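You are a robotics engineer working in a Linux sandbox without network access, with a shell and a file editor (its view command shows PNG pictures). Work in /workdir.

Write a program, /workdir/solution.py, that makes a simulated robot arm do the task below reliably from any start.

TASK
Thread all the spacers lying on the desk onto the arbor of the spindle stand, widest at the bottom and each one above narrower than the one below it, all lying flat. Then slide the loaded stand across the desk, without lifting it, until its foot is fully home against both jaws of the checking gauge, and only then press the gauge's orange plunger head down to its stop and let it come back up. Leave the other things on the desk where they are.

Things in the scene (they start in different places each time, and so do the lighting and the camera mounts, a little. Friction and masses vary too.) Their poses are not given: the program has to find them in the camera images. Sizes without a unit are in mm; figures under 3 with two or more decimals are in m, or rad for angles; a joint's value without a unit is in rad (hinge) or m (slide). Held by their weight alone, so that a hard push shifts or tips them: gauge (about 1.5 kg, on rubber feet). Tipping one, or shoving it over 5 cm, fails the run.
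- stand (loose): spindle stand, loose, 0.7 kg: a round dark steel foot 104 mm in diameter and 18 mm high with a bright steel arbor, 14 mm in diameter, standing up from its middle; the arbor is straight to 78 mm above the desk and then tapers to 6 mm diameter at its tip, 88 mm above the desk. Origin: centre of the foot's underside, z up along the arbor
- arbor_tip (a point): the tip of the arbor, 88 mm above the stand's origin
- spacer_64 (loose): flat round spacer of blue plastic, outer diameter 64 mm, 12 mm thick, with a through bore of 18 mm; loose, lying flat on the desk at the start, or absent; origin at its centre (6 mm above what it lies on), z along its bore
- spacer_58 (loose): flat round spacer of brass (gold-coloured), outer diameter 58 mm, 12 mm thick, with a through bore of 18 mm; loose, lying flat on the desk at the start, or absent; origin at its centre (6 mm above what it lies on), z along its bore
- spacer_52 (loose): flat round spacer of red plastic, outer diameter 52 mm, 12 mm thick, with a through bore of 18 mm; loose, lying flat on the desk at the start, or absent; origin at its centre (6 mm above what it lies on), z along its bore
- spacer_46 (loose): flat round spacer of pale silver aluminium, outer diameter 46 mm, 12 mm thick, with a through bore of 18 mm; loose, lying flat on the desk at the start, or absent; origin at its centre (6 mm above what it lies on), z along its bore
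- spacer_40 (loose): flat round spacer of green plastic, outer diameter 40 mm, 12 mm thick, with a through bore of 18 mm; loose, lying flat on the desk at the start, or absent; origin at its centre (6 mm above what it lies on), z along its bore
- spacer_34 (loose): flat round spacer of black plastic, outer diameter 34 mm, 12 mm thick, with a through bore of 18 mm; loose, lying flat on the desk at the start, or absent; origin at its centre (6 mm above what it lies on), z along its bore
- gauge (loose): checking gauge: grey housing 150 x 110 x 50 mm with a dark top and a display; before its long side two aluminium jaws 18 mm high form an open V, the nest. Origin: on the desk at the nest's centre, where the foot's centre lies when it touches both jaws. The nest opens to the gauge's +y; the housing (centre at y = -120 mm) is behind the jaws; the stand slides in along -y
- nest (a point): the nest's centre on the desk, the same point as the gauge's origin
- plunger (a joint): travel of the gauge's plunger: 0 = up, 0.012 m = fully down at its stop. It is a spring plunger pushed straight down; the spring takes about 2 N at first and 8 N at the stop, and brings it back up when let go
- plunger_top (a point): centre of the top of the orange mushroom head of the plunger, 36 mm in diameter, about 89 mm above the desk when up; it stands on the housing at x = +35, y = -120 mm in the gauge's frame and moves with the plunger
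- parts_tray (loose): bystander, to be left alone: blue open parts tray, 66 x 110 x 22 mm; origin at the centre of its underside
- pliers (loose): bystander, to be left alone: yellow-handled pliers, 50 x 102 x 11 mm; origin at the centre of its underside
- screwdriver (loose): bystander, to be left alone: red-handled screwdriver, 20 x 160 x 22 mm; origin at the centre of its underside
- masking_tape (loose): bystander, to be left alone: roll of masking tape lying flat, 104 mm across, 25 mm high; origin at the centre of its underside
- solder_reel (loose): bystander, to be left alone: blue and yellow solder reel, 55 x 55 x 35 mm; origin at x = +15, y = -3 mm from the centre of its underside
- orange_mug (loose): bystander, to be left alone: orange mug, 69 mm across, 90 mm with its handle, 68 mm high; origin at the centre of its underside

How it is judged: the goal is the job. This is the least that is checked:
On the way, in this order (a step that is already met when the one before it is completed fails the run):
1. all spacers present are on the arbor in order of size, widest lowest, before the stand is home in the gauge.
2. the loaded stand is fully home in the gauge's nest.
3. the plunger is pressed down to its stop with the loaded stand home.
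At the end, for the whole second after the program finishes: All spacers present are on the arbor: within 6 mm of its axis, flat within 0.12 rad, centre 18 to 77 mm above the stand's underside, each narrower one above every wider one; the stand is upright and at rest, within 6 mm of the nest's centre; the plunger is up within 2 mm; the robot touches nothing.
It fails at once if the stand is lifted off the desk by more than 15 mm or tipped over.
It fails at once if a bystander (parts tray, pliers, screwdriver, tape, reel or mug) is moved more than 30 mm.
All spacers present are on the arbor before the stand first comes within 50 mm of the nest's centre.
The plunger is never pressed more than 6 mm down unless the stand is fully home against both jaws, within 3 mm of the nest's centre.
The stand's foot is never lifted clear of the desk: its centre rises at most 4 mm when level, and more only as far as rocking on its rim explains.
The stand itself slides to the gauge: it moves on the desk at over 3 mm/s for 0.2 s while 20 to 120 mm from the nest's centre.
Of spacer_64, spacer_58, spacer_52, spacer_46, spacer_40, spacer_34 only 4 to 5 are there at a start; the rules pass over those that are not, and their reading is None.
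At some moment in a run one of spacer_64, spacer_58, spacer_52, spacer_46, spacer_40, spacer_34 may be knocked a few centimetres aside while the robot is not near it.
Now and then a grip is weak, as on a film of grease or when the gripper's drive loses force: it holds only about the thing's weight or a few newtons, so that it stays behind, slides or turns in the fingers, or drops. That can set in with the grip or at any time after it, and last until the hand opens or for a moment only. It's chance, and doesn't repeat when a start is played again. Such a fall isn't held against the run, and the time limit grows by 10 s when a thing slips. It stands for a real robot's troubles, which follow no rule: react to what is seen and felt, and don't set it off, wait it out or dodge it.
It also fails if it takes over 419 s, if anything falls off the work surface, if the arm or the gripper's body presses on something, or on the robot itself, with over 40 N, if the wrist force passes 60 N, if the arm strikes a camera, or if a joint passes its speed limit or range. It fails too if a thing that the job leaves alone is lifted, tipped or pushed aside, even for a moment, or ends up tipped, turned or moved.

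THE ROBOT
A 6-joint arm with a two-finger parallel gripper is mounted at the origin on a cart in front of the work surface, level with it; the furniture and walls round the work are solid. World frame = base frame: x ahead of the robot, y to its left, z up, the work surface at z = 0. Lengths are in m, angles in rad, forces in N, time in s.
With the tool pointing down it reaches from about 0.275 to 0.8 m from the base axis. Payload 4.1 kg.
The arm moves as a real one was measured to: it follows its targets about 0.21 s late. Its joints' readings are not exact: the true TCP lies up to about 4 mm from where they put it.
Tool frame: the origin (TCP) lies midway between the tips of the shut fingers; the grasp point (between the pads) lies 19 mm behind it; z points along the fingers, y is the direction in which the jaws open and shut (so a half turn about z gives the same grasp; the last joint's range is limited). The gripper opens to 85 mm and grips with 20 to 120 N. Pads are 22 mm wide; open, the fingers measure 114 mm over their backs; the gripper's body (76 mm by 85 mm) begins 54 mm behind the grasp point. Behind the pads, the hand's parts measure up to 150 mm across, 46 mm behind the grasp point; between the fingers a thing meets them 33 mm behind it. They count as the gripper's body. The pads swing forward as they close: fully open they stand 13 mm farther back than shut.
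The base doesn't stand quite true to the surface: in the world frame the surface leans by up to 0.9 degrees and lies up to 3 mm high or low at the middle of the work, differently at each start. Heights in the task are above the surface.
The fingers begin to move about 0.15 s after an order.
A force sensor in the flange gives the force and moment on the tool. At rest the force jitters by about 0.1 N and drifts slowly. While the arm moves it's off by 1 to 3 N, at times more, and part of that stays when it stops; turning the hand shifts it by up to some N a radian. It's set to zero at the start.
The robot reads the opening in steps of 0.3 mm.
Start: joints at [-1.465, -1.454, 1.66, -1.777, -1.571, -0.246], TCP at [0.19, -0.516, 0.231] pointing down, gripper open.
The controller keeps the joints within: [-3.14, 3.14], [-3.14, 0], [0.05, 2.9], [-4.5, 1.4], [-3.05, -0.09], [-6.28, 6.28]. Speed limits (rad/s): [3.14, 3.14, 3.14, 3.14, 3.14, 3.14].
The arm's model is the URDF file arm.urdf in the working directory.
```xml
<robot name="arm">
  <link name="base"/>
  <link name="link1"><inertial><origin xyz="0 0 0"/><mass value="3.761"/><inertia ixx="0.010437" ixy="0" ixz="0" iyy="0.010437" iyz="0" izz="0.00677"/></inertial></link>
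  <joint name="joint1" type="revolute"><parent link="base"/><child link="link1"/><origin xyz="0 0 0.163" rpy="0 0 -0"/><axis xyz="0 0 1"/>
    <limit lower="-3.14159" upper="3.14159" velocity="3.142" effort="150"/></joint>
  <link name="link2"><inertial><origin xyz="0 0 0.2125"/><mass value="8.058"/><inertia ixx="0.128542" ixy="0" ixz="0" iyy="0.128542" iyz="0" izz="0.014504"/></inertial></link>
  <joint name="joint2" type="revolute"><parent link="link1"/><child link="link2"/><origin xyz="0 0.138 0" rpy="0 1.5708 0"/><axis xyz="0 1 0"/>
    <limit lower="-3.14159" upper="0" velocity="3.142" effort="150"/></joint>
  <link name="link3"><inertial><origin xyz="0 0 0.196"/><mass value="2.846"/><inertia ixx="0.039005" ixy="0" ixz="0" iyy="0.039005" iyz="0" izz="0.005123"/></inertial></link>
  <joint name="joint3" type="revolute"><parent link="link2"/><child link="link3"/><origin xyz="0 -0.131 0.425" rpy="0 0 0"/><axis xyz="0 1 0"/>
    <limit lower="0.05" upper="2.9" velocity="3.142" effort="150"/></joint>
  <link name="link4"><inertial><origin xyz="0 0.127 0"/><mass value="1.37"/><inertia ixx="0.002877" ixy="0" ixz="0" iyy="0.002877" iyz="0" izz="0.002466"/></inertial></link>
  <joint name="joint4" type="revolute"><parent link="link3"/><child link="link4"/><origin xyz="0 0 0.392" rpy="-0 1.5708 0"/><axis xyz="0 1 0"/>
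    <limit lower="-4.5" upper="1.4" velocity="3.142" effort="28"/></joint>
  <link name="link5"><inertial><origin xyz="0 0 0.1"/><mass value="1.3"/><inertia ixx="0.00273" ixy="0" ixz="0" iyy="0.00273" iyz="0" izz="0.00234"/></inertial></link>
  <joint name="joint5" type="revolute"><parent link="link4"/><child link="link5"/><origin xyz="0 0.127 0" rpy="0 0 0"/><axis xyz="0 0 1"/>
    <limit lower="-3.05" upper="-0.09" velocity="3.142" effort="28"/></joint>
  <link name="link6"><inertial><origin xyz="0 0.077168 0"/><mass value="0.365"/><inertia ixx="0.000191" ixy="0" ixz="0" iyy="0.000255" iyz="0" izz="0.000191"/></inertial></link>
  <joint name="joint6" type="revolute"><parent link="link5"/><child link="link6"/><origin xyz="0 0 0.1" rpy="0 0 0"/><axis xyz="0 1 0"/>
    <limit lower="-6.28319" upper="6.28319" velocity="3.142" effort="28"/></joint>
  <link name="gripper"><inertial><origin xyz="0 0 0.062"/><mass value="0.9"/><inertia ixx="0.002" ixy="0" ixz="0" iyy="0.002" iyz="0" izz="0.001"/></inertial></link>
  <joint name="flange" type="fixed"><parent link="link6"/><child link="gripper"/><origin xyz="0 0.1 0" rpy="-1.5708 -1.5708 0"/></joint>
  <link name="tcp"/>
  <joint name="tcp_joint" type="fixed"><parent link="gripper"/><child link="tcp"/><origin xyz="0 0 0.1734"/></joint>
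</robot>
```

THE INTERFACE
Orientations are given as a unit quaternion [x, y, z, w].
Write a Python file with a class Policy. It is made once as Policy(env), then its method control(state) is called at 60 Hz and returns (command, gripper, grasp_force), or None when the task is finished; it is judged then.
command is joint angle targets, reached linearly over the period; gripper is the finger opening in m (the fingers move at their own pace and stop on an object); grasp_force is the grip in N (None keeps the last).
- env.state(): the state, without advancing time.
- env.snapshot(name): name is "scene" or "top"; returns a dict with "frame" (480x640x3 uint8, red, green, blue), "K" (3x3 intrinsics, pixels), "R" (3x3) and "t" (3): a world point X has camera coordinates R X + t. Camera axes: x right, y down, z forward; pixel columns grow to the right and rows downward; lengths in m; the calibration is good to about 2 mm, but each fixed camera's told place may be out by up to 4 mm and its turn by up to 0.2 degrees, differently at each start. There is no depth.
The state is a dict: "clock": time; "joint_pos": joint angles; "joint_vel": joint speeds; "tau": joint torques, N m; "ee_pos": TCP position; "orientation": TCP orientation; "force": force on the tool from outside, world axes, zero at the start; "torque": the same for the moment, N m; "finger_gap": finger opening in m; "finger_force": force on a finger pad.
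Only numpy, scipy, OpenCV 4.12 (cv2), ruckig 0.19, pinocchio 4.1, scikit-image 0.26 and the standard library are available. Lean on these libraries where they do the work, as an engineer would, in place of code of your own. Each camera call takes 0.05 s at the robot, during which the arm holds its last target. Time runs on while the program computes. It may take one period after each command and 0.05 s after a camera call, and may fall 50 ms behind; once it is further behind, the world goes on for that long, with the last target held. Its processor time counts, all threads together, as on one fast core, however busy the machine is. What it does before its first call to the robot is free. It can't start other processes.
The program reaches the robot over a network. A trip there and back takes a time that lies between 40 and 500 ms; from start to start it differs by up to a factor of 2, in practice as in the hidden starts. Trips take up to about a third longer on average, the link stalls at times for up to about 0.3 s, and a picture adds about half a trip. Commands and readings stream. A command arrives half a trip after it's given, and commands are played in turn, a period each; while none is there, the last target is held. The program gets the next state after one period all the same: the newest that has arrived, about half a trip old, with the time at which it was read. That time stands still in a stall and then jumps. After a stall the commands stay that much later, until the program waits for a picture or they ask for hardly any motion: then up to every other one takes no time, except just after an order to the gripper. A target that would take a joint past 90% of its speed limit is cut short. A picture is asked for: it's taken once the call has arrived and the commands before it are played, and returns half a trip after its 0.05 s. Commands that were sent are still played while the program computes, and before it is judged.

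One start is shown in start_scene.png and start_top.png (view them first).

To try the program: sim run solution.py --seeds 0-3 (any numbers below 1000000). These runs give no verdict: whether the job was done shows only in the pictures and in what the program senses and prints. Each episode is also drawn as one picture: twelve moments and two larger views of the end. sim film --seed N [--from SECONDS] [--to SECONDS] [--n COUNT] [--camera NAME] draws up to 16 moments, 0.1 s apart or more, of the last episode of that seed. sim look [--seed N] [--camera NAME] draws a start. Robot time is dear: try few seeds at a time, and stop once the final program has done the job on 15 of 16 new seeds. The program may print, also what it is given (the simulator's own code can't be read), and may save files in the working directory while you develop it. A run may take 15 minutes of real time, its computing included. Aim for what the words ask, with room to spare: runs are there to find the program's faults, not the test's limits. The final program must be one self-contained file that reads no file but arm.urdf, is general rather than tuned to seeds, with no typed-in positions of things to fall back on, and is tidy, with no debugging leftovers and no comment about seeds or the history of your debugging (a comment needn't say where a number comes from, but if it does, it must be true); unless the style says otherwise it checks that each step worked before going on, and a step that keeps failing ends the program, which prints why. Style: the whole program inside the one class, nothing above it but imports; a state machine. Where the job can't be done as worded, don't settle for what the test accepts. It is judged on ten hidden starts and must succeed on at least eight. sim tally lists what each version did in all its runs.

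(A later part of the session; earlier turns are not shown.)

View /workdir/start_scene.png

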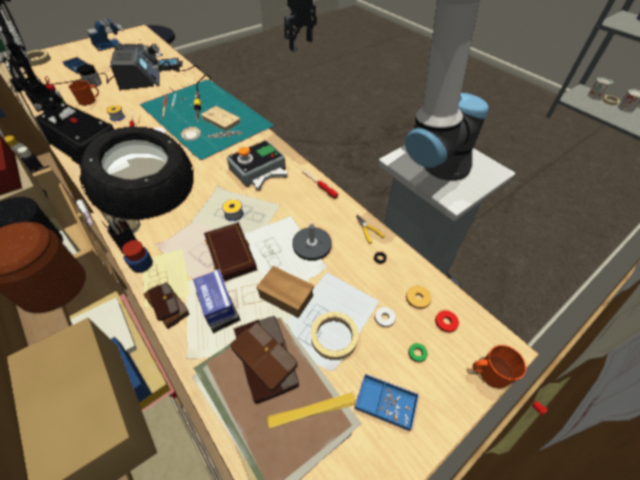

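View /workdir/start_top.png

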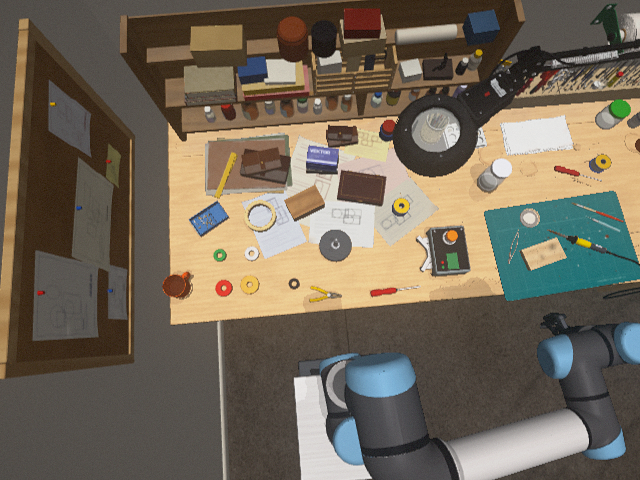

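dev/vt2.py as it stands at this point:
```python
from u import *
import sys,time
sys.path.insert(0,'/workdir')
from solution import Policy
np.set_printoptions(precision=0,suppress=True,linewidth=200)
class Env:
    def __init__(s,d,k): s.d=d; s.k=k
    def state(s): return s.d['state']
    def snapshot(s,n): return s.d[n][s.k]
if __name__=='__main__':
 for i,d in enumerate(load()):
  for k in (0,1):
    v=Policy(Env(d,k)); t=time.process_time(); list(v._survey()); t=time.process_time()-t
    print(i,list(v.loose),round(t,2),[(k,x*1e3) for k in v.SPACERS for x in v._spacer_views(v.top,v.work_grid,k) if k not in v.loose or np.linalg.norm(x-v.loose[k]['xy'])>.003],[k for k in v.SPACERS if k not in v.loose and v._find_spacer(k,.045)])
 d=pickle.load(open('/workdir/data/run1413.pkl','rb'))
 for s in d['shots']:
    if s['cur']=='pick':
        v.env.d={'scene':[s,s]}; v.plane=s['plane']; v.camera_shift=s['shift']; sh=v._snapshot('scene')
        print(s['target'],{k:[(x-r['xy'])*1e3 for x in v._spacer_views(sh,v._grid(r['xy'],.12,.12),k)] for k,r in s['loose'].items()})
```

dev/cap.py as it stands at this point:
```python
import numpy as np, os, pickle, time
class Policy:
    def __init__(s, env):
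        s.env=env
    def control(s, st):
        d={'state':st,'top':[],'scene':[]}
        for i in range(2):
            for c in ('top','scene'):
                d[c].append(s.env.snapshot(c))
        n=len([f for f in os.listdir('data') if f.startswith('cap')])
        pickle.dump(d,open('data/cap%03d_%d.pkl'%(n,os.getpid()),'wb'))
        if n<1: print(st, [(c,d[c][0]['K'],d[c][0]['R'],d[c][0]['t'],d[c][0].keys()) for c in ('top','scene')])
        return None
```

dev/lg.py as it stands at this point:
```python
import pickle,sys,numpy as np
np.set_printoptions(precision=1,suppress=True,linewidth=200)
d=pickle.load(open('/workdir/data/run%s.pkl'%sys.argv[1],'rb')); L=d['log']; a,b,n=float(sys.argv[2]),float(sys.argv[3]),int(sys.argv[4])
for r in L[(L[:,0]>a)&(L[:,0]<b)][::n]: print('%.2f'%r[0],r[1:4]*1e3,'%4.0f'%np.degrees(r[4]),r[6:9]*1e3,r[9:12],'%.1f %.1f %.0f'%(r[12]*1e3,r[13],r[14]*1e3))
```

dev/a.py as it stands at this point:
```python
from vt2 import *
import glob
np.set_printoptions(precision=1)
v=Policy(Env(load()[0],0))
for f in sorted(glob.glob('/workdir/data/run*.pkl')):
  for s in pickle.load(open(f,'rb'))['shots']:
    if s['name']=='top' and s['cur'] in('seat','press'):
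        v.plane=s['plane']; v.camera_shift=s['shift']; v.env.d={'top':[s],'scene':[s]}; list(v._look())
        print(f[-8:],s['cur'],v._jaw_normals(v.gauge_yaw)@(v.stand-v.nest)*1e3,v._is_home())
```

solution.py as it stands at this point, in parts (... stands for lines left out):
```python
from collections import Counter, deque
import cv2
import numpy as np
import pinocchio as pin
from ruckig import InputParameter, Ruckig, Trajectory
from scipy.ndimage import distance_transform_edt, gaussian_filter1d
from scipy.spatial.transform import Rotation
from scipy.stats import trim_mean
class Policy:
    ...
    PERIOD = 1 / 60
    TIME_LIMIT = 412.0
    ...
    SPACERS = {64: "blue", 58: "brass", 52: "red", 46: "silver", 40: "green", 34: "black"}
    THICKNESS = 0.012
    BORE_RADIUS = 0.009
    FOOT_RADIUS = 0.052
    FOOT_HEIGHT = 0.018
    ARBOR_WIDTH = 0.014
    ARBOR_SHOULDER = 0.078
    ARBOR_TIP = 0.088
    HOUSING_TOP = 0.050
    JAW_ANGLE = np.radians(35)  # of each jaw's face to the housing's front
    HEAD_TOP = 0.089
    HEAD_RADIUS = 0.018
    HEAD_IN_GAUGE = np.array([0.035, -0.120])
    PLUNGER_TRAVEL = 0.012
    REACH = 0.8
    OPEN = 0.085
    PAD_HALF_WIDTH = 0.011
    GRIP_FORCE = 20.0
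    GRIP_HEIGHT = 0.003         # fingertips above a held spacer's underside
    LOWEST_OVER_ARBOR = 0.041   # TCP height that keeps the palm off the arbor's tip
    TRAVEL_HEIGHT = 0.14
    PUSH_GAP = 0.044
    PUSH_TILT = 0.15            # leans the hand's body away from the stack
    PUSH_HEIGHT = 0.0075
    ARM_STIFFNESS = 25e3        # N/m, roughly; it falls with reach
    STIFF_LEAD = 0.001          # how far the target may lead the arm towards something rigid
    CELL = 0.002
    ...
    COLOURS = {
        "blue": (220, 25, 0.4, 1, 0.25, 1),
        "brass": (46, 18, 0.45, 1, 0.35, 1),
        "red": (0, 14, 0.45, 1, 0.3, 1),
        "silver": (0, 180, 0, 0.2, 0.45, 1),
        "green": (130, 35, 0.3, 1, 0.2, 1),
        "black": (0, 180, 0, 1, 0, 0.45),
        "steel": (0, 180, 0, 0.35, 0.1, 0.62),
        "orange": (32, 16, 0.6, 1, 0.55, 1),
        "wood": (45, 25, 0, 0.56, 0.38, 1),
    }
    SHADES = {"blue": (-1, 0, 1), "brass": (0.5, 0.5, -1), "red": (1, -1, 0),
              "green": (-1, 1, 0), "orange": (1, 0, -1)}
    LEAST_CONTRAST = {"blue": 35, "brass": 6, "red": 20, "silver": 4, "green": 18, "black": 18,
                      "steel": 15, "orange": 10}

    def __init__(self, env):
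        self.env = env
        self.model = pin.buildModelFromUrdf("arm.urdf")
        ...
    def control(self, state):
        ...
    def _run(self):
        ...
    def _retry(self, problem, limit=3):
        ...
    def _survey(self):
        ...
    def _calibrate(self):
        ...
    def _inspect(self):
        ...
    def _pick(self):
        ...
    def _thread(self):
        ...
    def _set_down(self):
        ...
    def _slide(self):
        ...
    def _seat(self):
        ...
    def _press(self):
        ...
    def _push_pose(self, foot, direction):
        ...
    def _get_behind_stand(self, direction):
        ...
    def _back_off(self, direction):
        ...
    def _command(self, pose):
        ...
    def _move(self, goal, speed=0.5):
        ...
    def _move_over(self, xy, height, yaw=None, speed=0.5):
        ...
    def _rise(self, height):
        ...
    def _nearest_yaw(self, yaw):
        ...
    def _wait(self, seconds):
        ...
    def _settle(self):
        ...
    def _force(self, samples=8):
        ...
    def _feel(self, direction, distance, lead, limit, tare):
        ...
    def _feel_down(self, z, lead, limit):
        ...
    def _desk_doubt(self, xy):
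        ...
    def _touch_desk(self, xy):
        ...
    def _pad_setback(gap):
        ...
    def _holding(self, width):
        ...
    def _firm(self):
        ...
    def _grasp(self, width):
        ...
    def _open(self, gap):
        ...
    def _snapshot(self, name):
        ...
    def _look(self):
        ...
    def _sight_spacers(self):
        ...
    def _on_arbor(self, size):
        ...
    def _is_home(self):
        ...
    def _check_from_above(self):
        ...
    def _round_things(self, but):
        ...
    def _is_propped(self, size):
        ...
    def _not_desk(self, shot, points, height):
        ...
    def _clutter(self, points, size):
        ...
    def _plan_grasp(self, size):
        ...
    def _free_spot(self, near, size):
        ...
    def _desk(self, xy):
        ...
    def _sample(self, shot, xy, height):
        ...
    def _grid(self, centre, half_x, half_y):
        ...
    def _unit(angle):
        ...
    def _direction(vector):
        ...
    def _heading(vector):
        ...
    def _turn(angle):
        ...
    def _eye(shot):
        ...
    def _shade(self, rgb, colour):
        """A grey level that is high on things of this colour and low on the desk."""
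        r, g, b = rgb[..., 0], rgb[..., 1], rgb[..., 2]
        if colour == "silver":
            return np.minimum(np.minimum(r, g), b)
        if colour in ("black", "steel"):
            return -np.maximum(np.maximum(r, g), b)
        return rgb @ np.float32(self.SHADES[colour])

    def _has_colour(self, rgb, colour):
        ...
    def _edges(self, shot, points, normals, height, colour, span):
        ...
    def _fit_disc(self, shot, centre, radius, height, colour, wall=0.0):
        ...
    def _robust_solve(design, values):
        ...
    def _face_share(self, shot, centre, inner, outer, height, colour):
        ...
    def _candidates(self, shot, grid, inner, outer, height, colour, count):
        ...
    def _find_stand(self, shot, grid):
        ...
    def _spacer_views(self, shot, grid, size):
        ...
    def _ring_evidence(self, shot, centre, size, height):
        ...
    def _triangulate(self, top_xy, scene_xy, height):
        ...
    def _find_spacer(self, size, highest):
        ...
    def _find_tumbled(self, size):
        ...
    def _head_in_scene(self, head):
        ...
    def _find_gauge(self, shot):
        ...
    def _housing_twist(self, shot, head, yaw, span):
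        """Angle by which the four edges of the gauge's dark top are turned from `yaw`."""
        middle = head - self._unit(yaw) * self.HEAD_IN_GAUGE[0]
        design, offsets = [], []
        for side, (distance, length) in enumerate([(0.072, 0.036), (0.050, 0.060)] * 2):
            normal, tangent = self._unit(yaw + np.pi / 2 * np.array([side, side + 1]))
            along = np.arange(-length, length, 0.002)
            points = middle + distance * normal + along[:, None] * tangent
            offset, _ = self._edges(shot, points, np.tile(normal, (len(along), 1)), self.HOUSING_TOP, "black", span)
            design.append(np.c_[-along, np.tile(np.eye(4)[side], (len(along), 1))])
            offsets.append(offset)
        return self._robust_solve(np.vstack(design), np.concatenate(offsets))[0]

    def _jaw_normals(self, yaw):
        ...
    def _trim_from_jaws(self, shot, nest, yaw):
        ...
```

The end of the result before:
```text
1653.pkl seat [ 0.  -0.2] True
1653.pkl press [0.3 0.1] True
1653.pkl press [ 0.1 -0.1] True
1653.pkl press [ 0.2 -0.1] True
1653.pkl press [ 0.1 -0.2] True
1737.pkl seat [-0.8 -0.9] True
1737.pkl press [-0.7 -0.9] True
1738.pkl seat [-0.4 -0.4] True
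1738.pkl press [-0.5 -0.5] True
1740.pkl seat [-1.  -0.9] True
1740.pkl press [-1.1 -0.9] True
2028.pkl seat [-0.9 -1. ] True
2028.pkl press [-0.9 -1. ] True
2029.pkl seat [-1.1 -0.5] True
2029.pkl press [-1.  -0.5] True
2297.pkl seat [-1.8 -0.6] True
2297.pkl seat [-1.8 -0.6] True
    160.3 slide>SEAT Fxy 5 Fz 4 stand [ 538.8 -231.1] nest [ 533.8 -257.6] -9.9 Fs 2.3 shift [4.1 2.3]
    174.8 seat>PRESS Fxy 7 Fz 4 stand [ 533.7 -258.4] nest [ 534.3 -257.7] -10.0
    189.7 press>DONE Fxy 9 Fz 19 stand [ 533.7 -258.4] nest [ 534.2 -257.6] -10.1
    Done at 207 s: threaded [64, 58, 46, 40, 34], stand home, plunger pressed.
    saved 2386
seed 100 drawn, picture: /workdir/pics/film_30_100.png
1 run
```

```bash
cd /workdir; sim run solution.py --seeds 200-207 | grep -v drawn
```

```text
seed 200: ran (192.97 s, 2.83 s of it while the program computed)
  peaks (forces smoothed over 0.04 s; joint_speed as a share of its limit): {'wrist_N': 19.09, 'joint_speed': 0.61}
  printed:
    120 s: the fingers got no firm hold of spacer 34; trying again.
    Done at 191 s: threaded [64, 46, 40, 34], stand home, plunger pressed.
seed 201: ran (202.85 s, 3.24 s of it while the program computed)
  peaks (forces smoothed over 0.04 s; joint_speed as a share of its limit): {'wrist_N': 18.85, 'joint_speed': 0.61}
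  printed:
    41 s: the fingers got no firm hold of spacer 64; trying again.
    56 s: the fingers got no firm hold of spacer 64; trying again.
    Done at 201 s: threaded [64, 58, 46, 34], stand home, plunger pressed.
seed 202: ran (225.67 s, 2.54 s of it while the program computed)
  peaks (forces smoothed over 0.04 s; joint_speed as a share of its limit): {'wrist_N': 23.6, 'joint_speed': 0.61}
  printed:
    93 s: the fingers got no firm hold of spacer 52; trying again.
    109 s: the fingers got no firm hold of spacer 52; trying again.
    Done at 224 s: threaded [64, 58, 52, 46, 34], stand home, plunger pressed.
seed 203: ran (211.77 s, 2.13 s of it while the program computed)
  peaks (forces smoothed over 0.04 s; joint_speed as a share of its limit): {'wrist_N': 20.98, 'joint_speed': 0.59}
  printed:
    Done at 210 s: threaded [64, 58, 52, 46, 40], stand home, plunger pressed.
seed 204: ran (195.45 s, 2.08 s of it while the program computed)
  peaks (forces smoothed over 0.04 s; joint_speed as a share of its limit): {'wrist_N': 20.61, 'joint_speed': 0.61}
  printed:
    Done at 194 s: threaded [64, 58, 52, 46, 34], stand home, plunger pressed.
seed 205: ran (218.01 s, 2.16 s of it while the program computed)
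  peaks (forces smoothed over 0.04 s; joint_speed as a share of its limit): {'wrist_N': 21.63, 'joint_speed': 0.61}
  printed:
    Done at 216 s: threaded [64, 58, 52, 46, 40], stand home, plunger pressed.
seed 206: ran (201.66 s, 2.82 s of it while the program computed)
  peaks (forces smoothed over 0.04 s; joint_speed as a share of its limit): {'wrist_N': 20.61, 'joint_speed': 0.61}
  printed:
    1 s: the stand or the gauge is not in sight; trying again.
    2 s: the stand or the gauge is not in sight; trying again.
    3 s: the scene camera does not show the stand; trying again.
    4 s: the scene camera does not show the stand; trying again.
    29 s: the stand is not where the fingers left it; trying again.
    Done at 200 s: threaded [64, 52, 46, 40], stand home, plunger pressed.
seed 207: ran (174.68 s, 2.81 s of it while the program computed)
  peaks (forces smoothed over 0.04 s; joint_speed as a share of its limit): {'wrist_N': 20.32, 'joint_speed': 0.6}
  printed:
    167 s: the stand or the gauge is not in sight; trying again.
    168 s: the stand or the gauge is not in sight; trying again.
    170 s: the stand or the gauge is not in sight; trying again.
    171 s: the stand or the gauge is not in sight; trying again.
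    172 s: the stand or the gauge is not in sight; trying again.
    Stopped, job not done: the stand or the gauge is not in sight (6 times)
8 run
```

```bash
cd /workdir; cat solution.py dev/wrap.txt > dev/t.py; cp dev/t.py dev/t1.py; cp dev/t.py dev/t2.py; echo "    TIME_LIMIT=4.5" >> dev/t1.py;  echo "    TIME_LIMIT=58" >> dev/t2.py; (sim run dev/t1.py --seeds 206; sim run dev/t2.py --seeds 201;  sim run dev/t.py --seeds 207 | tail -12)
```

```bash
cd /workdir; ls pics | grep _20
```

```text
seed 206: ran (6.3 s, 0.26 s of it while the program computed)
  peaks (forces smoothed over 0.04 s; joint_speed as a share of its limit): {'wrist_N': 0.02, 'joint_speed': 0.0}
  printed:
    1 s: the stand or the gauge is not in sight; trying again.
    2 s: the stand or the gauge is not in sight; trying again.
    3 s: the stand or the gauge is not in sight; trying again.
    4 s: the scene camera does not show the stand; trying again.
    Stopped, job not done: out of time
    saved 2619
seed 206 drawn, picture: /workdir/pics/film_39_206.png
1 run
seed 201: ran (59.57 s, 1.14 s of it while the program computed)
  peaks (forces smoothed over 0.04 s; joint_speed as a share of its limit): {'wrist_N': 17.21, 'joint_speed': 0.61}
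  printed:
      0.8 calibrate>INSPECT Fxy 15 Fz 17 stand [550.  -18.1] nest [ 538. -256.] 2.0 shift {'top': [0.8, -4.1], 'scene': [1.4, -2.3]}
     26.0 inspect>PICK Fxy 0 Fz 0 stand [550.7 -22.2] nest [ 538.8 -260.1] 2.0 {64: [453, 160, 10], 58: [560, 134, 10], 46: [447, 214, 10], 34: [552, 352, 10]}
     26.8 pick>THREAD Fxy 8 Fz 16 64 plane [-1.4 -1.8  6.5] ff 22.1 gap 63.1
    43 s: the grip on spacer 64 went weak; trying again.
     41.8 thread>SET_DOWN Fxy 2 Fz 2 
     42.6 set_down>INSPECT Fxy 2 Fz 3 
     49.1 inspect>PICK Fxy 4 Fz 4 stand [550.6 -22.2] nest [ 539.  -260.4] 2.0 {64: [482, 76, 10], 58: [560, 134, 10], 46: [446, 214, 10], 34: [551, 351, 10]}
    Stopped, job not done: out of time
    saved 2638
seed 201 drawn, picture: /workdir/pics/film_40_201.png
1 run
    121.7 thread>INSPECT Fxy 3 Fz 2 
    131.2 inspect>SLIDE Fxy 4 Fz 3 stand [561.3 -27. ] nest [ 507.6 -263.1] 2.1 {}
    135.9 slide>SEAT Fxy 5 Fz 3 stand [ 506.7 -238.2] nest [ 505.2 -264.6] 2.1 Fs 2.9 shift [ 2.3 -2. ]
    167 s: the stand or the gauge is not in sight; trying again.
    168 s: the stand or the gauge is not in sight; trying again.
    170 s: the stand or the gauge is not in sight; trying again.
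    171 s: the stand or the gauge is not in sight; trying again.
    172 s: the stand or the gauge is not in sight; trying again.
    Stopped, job not done: the stand or the gauge is not in sight (6 times)
    saved 2664
seed 207 drawn, picture: /workdir/pics/film_41_207.png
1 run
```

```text
film_38_200.png
film_38_201.png
film_38_202.png
film_38_203.png
film_38_204.png
film_38_205.png
film_38_206.png
film_38_207.png
film_39_206.png
film_40_201.png
film_41_207.png
```

```bash
cd /workdir; python3 dev/lg.py 2638 39.3 43 6; cat > dev/a.py <<'E'
from vt2 import *
np.set_printoptions(precision=1)
v=Policy(Env(load()[0],0)); ims=[]
for tag,sl in (('2619',slice(0,2)),('2664',slice(-2,None))):
  for s in pickle.load(open('/workdir/data/run%s.pkl'%tag,'rb'))['shots'][sl]:
    v.plane=s['plane']; v.camera_shift=s['shift']; v.env.d={s['name']:[s]}; sh=v._snapshot(s['name'])
    print(tag,s['name'],v._find_stand(sh,v.work_grid),v._find_gauge(sh) if s['name']=='top' else '')
    C=v._candidates(sh,v.work_grid,.038,.052,.018,'steel',8); print([(c*1e3,v._fit_disc(sh,c,.052,.015,'steel',.012)[1]) for c in C])
    C=v._candidates(sh,v.work_grid,-1,.018,.086,'orange',6); print([(c*1e3,v._fit_disc(sh,c,.018,.086,'orange')[1]) for c in C])
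    ims.append(rect(s,.018,x=(.38,.66),y=(-.5,.1),res=.0007))
save('a',np.vstack([np.hstack(ims[:2]),np.hstack(ims[2:])]))
E
python3 dev/a.py | sed 's/array//g; s/np.float..//g'
```

View /workdir/pics/a.png

```text
39.31 [453.  159.7  -3.4] -205 [453.  159.7  -3.6] [1.2 0.4 0.2] 84.0 0.0 84
39.41 [453.  159.7  -3.4] -205 [453.  159.7  -3.5] [1.  0.7 0.2] 84.0 0.0 84
39.50 [453.  159.7  -3.4] -205 [453.  159.7  -3.4] [1.  0.6 0.2] 84.0 0.0 84
39.61 [453.  159.7  -3.4] -205 [453.  159.7  -3.4] [1.4 0.6 0.1] 84.0 0.0 56
39.70 [453.  159.7  -3.4] -205 [453.  159.7  -3.4] [ 1.3  0.9 -0.1] 84.0 0.0 56
39.81 [453.  159.7  -3.4] -205 [453.  159.7  -3.4] [1.2 0.6 0.2] 84.0 0.0 56
39.89 [453.  159.7  -3.4] -205 [453.  159.7  -3.4] [1.4 1.  0.2] 84.0 0.0 56
40.01 [453.  159.7  -3.4] -205 [453.  159.7  -3.4] [1.4 0.6 0.1] 74.0 0.0 56
40.11 [453.  159.7  -3.4] -205 [453.3 159.7  -3.1] [-1.6  0.7 10. ] 63.4 19.3 56
40.21 [453.  159.7  -3.4] -205 [453.3 159.7  -3. ] [-0.3  0.6  7.5] 63.4 20.0 56
40.30 [453.  159.7  -3.4] -205 [453.3 159.7  -3. ] [-0.2  0.5  7.4] 63.4 20.0 56
40.41 [453.  159.7  -3.1] -205 [453.3 159.7  -3. ] [-0.2  0.5  7.3] 63.4 20.1 56
40.51 [453.  159.7   1.1] -205 [453.3 159.8  -3. ] [-0.6  0.8  7.1] 63.4 20.1 56
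40.59 [453.  159.7  10.3] -205 [453.3 159.8  -3. ] [-0.4  0.4  6.9] 63.4 20.1 56
40.69 [453.  159.7  20.1] -205 [453.3 159.7  -3. ] [-0.4  0.5  7. ] 63.4 20.1 56
40.82 [453.  159.7  25.8] -205 [453.1 159.7  -2.8] [ 1.1  0.6 -1.7] 63.1 22.1 56
40.91 [453.  159.7  26.6] -205 [452.8 159.7  -0.7] [ 1.6  0.3 -1.6] 63.1 22.1 56
40.99 [453.  159.7  26.6] -205 [452.9 159.7   3.8] [1.5 0.4 0.2] 63.1 22.1 56
41.11 [453.  159.7  26.6] -205 [453.  159.7  12.9] [ 2.1 -0.5 -0.4] 63.1 22.1 56
41.21 [453.  159.7  26.6] -205 [453.1 159.7  19.8] [ 0.9 -1.   0.5] 63.1 22.1 56
41.32 [453.  159.7  26.6] -205 [453.1 159.7  24. ] [ 0.6  0.1 -0.8] 63.1 22.1 56
41.42 [453.  159.7  26.6] -205 [453.  159.7  25.5] [ 1.3 -0.  -1. ] 63.1 22.1 56
41.51 [453.  159.7  26.6] -205 [453.  159.7  26.1] [ 1.5  0.7 -0.7] 63.1 22.1 56
41.59 [453.  159.7  26.6] -205 [453.  159.7  26.4] [ 1.2  0.4 -0.6] 63.1 22.1 56
41.71 [453.  159.7  26.6] -205 [453.  159.7  26.5] [ 1.2  0.3 -1.1] 63.1 22.1 56
41.80 [453.  159.7  26.6] -205 [453.  159.7  26.5] [ 1.4  0.3 -0.7] 63.1 22.1 56
41.92 [453.7 158.3  26.6] -205 [452.9 159.7  26.5] [ 1.6  0.4 -0.8] 63.1 22.1 56
42.01 [457.7 150.9  26.5] -205 [453.  159.7  26.5] [ 1.2  0.3 -1. ] 63.1 22.1 56
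42.08 [466.2 135.1  26.4] -205 [452.9 159.7  26.6] [ 1.4  0.5 -0.9] 63.1 22.1 56
42.21 [477.3 114.4  26.3] -205 [453.  159.6  26.5] [ 1.5  0.2 -0.9] 63.1 22.1 56
42.29 [488.3  94.1  26.1] -205 [453.3 159.1  26.5] [ 0.8  0.9 -0.5] 63.1 22.1 56
42.42 [496.2  79.3  26. ] -205 [456.2 153.8  26.5] [ 1.3  1.1 -0.2] 61.6 24.8 56
42.51 [499.6  73.   26. ] -205 [461.5 144.2  26.5] [-0.1  1.1 -1.3] 61.9 13.8 56
42.60 [500.1  72.1  25.9] -205 [469.3 130.   26.3] [-0.  -0.2  0.5] 61.9 12.8 56
42.71 [499.5  72.2  25.9] -205 [480.1 110.4  26.2] [ 2.2 -1.4  0.1] 61.9 12.6 56
42.80 [494.7  73.3  26. ] -205 [488.4  95.   26.1] [ 1.5 -0.8  1. ] 61.9 12.6 56
42.92 [487.1  74.9  26. ] -205 [495.3  81.6  26. ] [ 0.7  0.1 -0.5] 61.9 12.6 56
2619 scene None 
[(([510., -20.]), (0.0)), (([308., 460.]), (0.0)), (([ 286., -600.]), (0.0)), (([ 286., -572.]), (0.0)), (([ 308., -580.]), (0.0)), (([ 430., -378.]), (0.0)), (([ 640., -574.]), (0.0)), (([280.,   6.]), (0.07699913))]
[(([ 512., -358.]), (37.16229)), (([472., 528.]), (0.0)), (([780., 342.]), (0.0)), (([ 662., -176.]), (0.0)), (([746., 360.]), (0.0)), (([518., 486.]), (0.0))]
2619 top None (([ 0.5, -0.2]), (-0.16272099972836943))
[(([502., -30.]), (0.0)), (([ 274., -602.]), (0.0)), (([ 276., -584.]), (0.0)), (([288., 312.]), (0.0)), (([290., 426.]), (0.0)), (([ 296., -604.]), (0.0)), (([464., 538.]), (0.71467906)), (([ 298., -620.]), (0.0))]
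[(([ 514., -366.]), (107.86424)), (([794., 310.]), (0.0)), (([484., 462.]), (0.0)), (([454., 514.]), (0.0)), (([728., 340.]), (0.0)), (([754., 328.]), (0.0))]
2664 scene None 
[(([ 286., -574.]), (0.0)), (([ 516., -246.]), (8.011998)), (([308., 458.]), (0.0)), (([ 286., -606.]), (0.0)), (([304., 214.]), (0.0)), (([306., 228.]), (0.0)), (([ 306., -582.]), (0.0)), (([262., 212.]), (0.0))]
[(([ 546., -382.]), (41.283245)), (([790., 338.]), (0.0)), (([ 670., -170.]), (0.0)), (([460., 508.]), (0.0)), (([754., 356.]), (0.0)), (([512., 472.]), (0.6359854))]
2664 top None (([ 0.5, -0.3]), (0.03446725047481812))
[(([ 278., -618.]), (0.0)), (([ 276., -600.]), (0.045927797)), (([ 506., -256.]), (1.1724995)), (([ 278., -572.]), (0.0)), (([288., 308.]), (0.0)), (([ 296., -596.]), (0.0)), (([290., 416.]), (0.06544557)), (([ 298., -618.]), (0.0))]
[(([ 546., -384.]), (122.90542)), (([790., 312.]), (0.0)), (([476., 452.]), (0.0)), (([ 620., -224.]), (0.0)), (([ 648., -224.]), (1.5808209)), (([754., 328.]), (0.0))]
```

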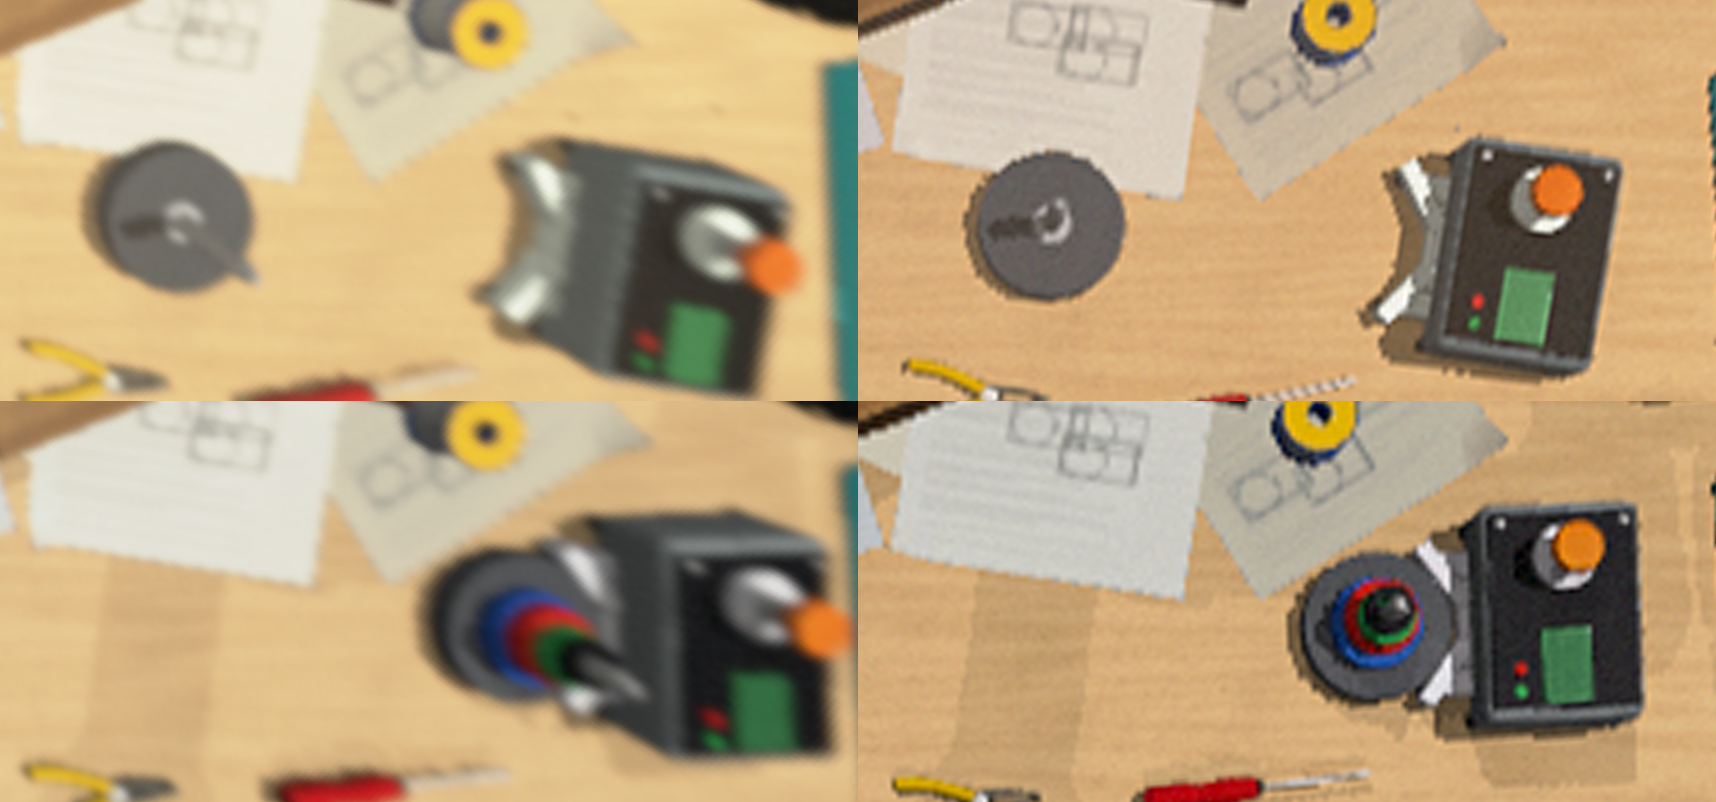

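```bash
cd /workdir; sed -i 's/range(2)/range(1)/' dev/cap.py; sim run dev/cap.py --seeds 300-339 | tail -1; python3 - <<'E'
exec(open('dev/ed.py').read())
rep('''        if colour in ("black", "steel"):
            return -np.maximum(np.maximum(r, g), b)
''','''        if colour in ("black", "steel"):
            # Warm tones count as light, so that the wood's shadows don't pass for part of the thing.
            return -80 * np.log(np.maximum(np.maximum(r, g), b) + 3 * np.maximum(r - b, 0) + 40)
''')
rep('''"green": (-1, 1, 0), "orange": (1, 0, -1)}''','''"green": (-1, 1, 0), "orange": (1, 0, -1), "dark": (-0.33, -0.33, -0.33)}''')
rep('self.HOUSING_TOP, "black", span)','self.HOUSING_TOP, "dark", span)')
done()
E
cat > dev/vt4.py <<'E'
from vt2 import *
import glob
np.set_printoptions(precision=1)
class Old(Policy):
    def _shade(s,rgb,c): return -rgb.max(-1) if c in('steel','black') else Policy._shade(s,rgb,c)
D=load()
for tag in ('2619',):
    S=pickle.load(open('/workdir/data/run%s.pkl'%tag,'rb'))['shots']; D.append({'state':D[0]['state'],'scene':[S[0]],'top':[S[1]]})
for i,d in enumerate(D):
    v=Policy(Env(d,0)); o=Old(Env(d,0))
    try: list(v._survey())
    except RuntimeError as e: print(i,e); continue
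    so=o._find_stand(v.top,o.work_grid)
    c=[round(v._fit_disc(s,v.stand,.052,.015,'steel',.012)[1]) for s in (v.top,v.scene)]
    sp={k:(round(v._fit_disc(v.top,r['xy'],k/2000,.01,v.SPACERS[k])[1]),round(v._fit_disc(v.scene,r['xy'],k/2000,.01,v.SPACERS[k])[1])) for k,r in v.loose.items()}
    n0=v.nest-v._trim_from_jaws(v.top,v.nest,v.gauge_yaw)
    print(i,v.stand*1e3,None if so is None else (v.stand-so)*1e3,c,'retrim',(v.nest-n0)*1e3,sp)
v=Policy(Env(D[0],0))
for f in sorted(glob.glob('/workdir/data/run*.pkl')):
  for s in [s for s in pickle.load(open(f,'rb'))['shots'] if s['name']=='top' and s['cur'] in('seat','press')][:2]:
        v.plane=s['plane']; v.camera_shift=s['shift']; v.env.d={'top':[s],'scene':[s]}; list(v._look())
        print(f[-8:],s['cur'],v._jaw_normals(v.gauge_yaw)@(v.stand-v.nest)*1e3,v._is_home(),round(v._fit_disc(v.top,v.stand,.052,.015,'steel',.012)[1]))
E
python3 dev/vt4.py
```

```text
40 run
0 [566.5  -4.8] [0.3 0. ] [55, 28] retrim [-0.  0.] {64: (166, 104), 58: (46, 19), 52: (109, 59), 46: (20, 36), 40: (108, 50)}
0 s: the scene camera does not show the stand; trying again.
1 [547.2 -13.2] [0.1 0. ] [60, 0] retrim [ 0.1 -0.1] {}
0 s: the scene camera does not show the stand; trying again.
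2 [498.3 -31.3] [0.2 0.2] [77, 0] retrim [-0. -0.] {}
3 [514.8 -23.4] [ 0.2 -0.2] [66, 0] retrim [ 0.  -0.1] {64: (179, 129), 58: (32, 15), 52: (114, 71), 40: (112, 68), 34: (114, 70)}
4 [539.8 -30.7] [0.2 0.1] [36, 21] retrim [-0.1  0. ] {64: (171, 99), 52: (123, 71), 46: (53, 46), 40: (114, 51), 34: (97, 44)}
0 s: the scene camera does not show the stand; trying again.
5 [493.2 -30.5] [ 0.2 -0.2] [63, 0] retrim [-0.1 -0.1] {}
6 [580.8 -20. ] [ 0.8 -0.5] [32, 24] retrim [ 0.2 -0.1] {58: (42, 27), 52: (90, 67), 46: (51, 43), 40: (86, 54), 34: (61, 41)}
7 [519.   -5.6] [0.4 0.1] [50, 30] retrim [0.1 0. ] {64: (169, 113), 58: (43, 29), 46: (60, 51), 40: (120, 69), 34: (71, 27)}
8 [567.3 -31.8] [ 0.3 -0.5] [35, 18] retrim [ 0.1 -0. ] {58: (51, 22), 52: (114, 68), 46: (17, 25), 40: (119, 63)}
0 s: the scene camera does not show the stand; trying again.
9 [496.9  -4.6] [ 0.4 -0. ] [60, 0] retrim [-0.  0.] {}
10 [559.2  -2.8] [1.  0.3] [39, 38] retrim [-0.1  0. ] {64: (176, 122), 58: (50, 27), 40: (105, 72), 34: (95, 72)}
11 [536.5 -41.2] [ 0.2 -0.2] [47, 25] retrim [ 0.1 -0. ] {58: (49, 23), 52: (85, 57), 40: (85, 66), 34: (64, 40)}
12 [512.8 -39.2] [ 0.4 -0.1] [39, 32] retrim [-0.1 -0. ] {64: (115, 74), 52: (117, 79), 46: (54, 40), 40: (103, 65), 34: (91, 70)}
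0 s: the scene camera does not show the stand; trying again.
13 [555.8  -9.3] [ 0.4 -0.4] [30, 0] retrim [-0.1  0.1] {}
14 [565.9 -18.9] [ 0.4 -0. ] [59, 27] retrim [-0.1 -0.1] {64: (144, 96), 58: (41, 18), 52: (105, 44), 34: (100, 40)}
15 [567.5 -45.2] [0.8 0.3] [38, 34] retrim [ 0.1 -0.1] {64: (188, 135), 58: (52, 23), 52: (114, 76), 40: (131, 79), 34: (63, 46)}
16 [506.6  -5.4] [0.3 0. ] [47, 28] retrim [-0. -0.] {64: (134, 78), 52: (83, 58), 40: (78, 49), 34: (62, 42)}
17 [497.  -14.9] [0.2 0.1] [72, 42] retrim [0.  0.1] {64: (186, 110), 52: (113, 66), 46: (54, 43), 40: (124, 58), 34: (66, 26)}
0 s: the scene camera does not show the stand; trying again.
18 [578.2  -6.4] [0.2 0.1] [37, 0] retrim [0.1 0. ] {}
19 [512.8 -38.9] [-0.  0.] [45, 33] retrim [ 0.  -0.1] {64: (83, 61), 58: (50, 27), 52: (81, 61), 46: (34, 16), 34: (61, 50)}
0 s: the scene camera does not show the stand; trying again.
20 [567.7 -14.2] [ 0.1 -0. ] [36, 0] retrim [0. 0.] {}
0 s: the scene camera does not show the stand; trying again.
21 [519.8 -20.8] [-0.1  0.1] [58, 0] retrim [-0. -0.] {}
22 [513.  -36.4] [ 0.4 -0.1] [60, 45] retrim [0.1 0.1] {58: (28, 19), 52: (94, 78), 46: (55, 46), 40: (97, 61), 34: (82, 44)}
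23 [508.7  -8.3] [0.2 0.1] [50, 26] retrim [0. 0.] {64: (87, 56), 58: (35, 24), 46: (44, 29), 40: (65, 40), 34: (59, 38)}
0 s: the scene camera does not show the stand; trying again.
24 [500.2 -37.9] [0.2 0. ] [58, 0] retrim [ 0. -0.] {}
25 [547.1 -27.3] [0.3 0. ] [45, 38] retrim [ 0.1 -0. ] {64: (178, 118), 58: (96, 38), 52: (107, 67), 40: (116, 53)}
0 s: the scene camera does not show the stand; trying again.
26 [536.2 -39.4] [0.3 0.2] [49, 0] retrim [ 0. -0.] {}
27 [576.1 -17. ] [0.5 0.5] [17, 26] retrim [-0. -0.] {58: (35, 24), 52: (90, 65), 46: (65, 58), 40: (78, 55), 34: (69, 59)}
28 [498.5  -9.5] [0.3 0. ] [80, 0] retrim [-0.  0.] {64: (157, 102), 52: (116, 64), 40: (117, 82), 34: (104, 72)}
29 [504.4 -34.2] [0.2 0.2] [41, 27] retrim [0.1 0.1] {58: (42, 22), 52: (97, 58), 46: (65, 37), 40: (95, 53)}
0 s: the scene camera does not show the stand; trying again.
30 [526.2 -20.5] [0.5 0.1] [30, 0] retrim [-0.  0.] {}
31 [519.2 -28.6] [0.5 0.1] [47, 23] retrim [-0.1  0. ] {58: (43, 17), 52: (116, 44), 46: (64, 39), 40: (125, 50)}
32 [520.5 -38.6] [ 0.3 -0.1] [35, 32] retrim [-0.1 -0. ] {52: (119, 75), 46: (68, 48), 40: (98, 63), 34: (67, 41)}
33 [537.5  -3.8] [ 0.3 -0.1] [40, 41] retrim [ 0.1 -0.1] {58: (40, 20), 46: (63, 50), 40: (97, 74), 34: (99, 77)}
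34 [544.9 -45.1] [1.2 0.3] [17, 30] retrim [ 0.1 -0. ] {58: (35, 29), 52: (77, 79), 46: (66, 49), 40: (67, 66), 34: (54, 60)}
35 [502.1 -18.6] [ 0.8 -0.2] [57, 32] retrim [ 0.1 -0. ] {64: (175, 101), 52: (103, 51), 40: (95, 49), 34: (102, 46)}
36 [498.7 -44. ] [0.3 0.1] [51, 28] retrim [ 0.1 -0.1] {64: (136, 90), 58: (47, 25), 52: (95, 47), 40: (93, 48)}
37 [542.5  -6.3] [0.4 0.1] [38, 21] retrim [ 0. -0.] {58: (59, 28), 52: (129, 66), 46: (45, 38), 40: (122, 55), 34: (93, 44)}
38 [530.4 -11.3] [0.4 0.2] [40, 44] retrim [0.  0.1] {64: (193, 91), 58: (44, 18), 46: (68, 52), 40: (120, 59)}
0 s: the scene camera does not show the stand; trying again.
39 [555.2 -49.2] [0.4 0.3] [52, 0] retrim [-0.   0.1] {}
0 s: the scene camera does not show the stand; trying again.
40 [558.3 -17.1] [ 0.2 -0. ] [44, 0] retrim [ 0. -0.] {}
41 [529.1 -17.2] [0.3 0.1] [39, 31] retrim [-0.1  0. ] {64: (144, 78), 52: (70, 55), 40: (83, 54), 34: (61, 38)}
42 [568.9 -37.1] [0.2 0.3] [40, 18] retrim [-0.  0.] {58: (44, 22), 46: (76, 45), 40: (100, 45), 34: (102, 32)}
0 s: the scene camera does not show the stand; trying again.
43 [564.5 -29.5] [0.4 0.2] [56, 0] retrim [-0. -0.] {}
44 [513.4 -35.8] [0.7 0.3] [44, 38] retrim [-0.  -0.1] {64: (156, 104), 58: (59, 22), 52: (92, 54), 46: (57, 49), 34: (60, 77)}
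0 s: the scene camera does not show the stand; trying again.
45 [573.7 -21.3] [ 0.1 -0. ] [35, 0] retrim [-0. -0.] {}
46 [576.  -40.6] [0.1 0.3] [53, 27] retrim [ 0. -0.] {58: (63, 26), 52: (105, 56), 40: (69, 60), 34: (91, 37)}
47 [521.8 -30.8] [-0.   0.1] [38, 38] retrim [0.  0.1] {58: (39, 25), 52: (84, 67), 46: (15, 19), 40: (81, 58), 34: (51, 76)}
48 [525.6 -24. ] [ 0.4 -0.1] [42, 40] retrim [ 0.1 -0.1] {58: (49, 29), 46: (58, 40), 40: (126, 72), 34: (64, 42)}
0 s: the scene camera does not show the stand; trying again.
49 [546.7 -20. ] [ 0.4 -0.2] [28, 0] retrim [0.1 0.1] {}
50 [503.1 -15.5] [0.1 0.2] [43, 35] retrim [ 0. -0.] {64: (145, 79), 58: (42, 23), 52: (98, 74), 46: (53, 41), 34: (67, 38)}
51 [566.7 -46.7] [ 0.4 -0.2] [39, 38] retrim [-0.1 -0.1] {64: (106, 97), 58: (41, 24), 52: (92, 85), 40: (92, 72), 34: (75, 63)}
52 [503.4 -35.1] None [42, 28] retrim [-0.1 -0. ] {64: (135, 108), 52: (77, 54), 46: (68, 51), 40: (69, 48)}
1653.pkl seat [2.6 1. ] False 54
1653.pkl press [2.4 0.9] False 52
1737.pkl seat [-0.6 -1. ] True 50
1737.pkl press [-0.6 -1. ] True 51
1738.pkl seat [-0.3 -0.6] True 49
1738.pkl press [-0.3 -0.6] True 48
1740.pkl seat [-0.9 -1.2] True 42
1740.pkl press [-0.9 -1.3] True 42
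2028.pkl seat [-1.1 -1.2] True 36
2028.pkl press [-1.  -1.3] True 35
2029.pkl seat [-0.6 -0.7] True 34
2029.pkl press [-0.6 -0.7] True 34
2297.pkl seat [-1.2 -0.1] True 24
2297.pkl seat [-1.1 -0. ] True 23
2386.pkl seat [0.1 0.4] True 25
2386.pkl press [-0.1  0.3] True 27
2664.pkl seat [-0.7 -0.6] True 44
2664.pkl seat [-0.7 -0.6] True 43
```

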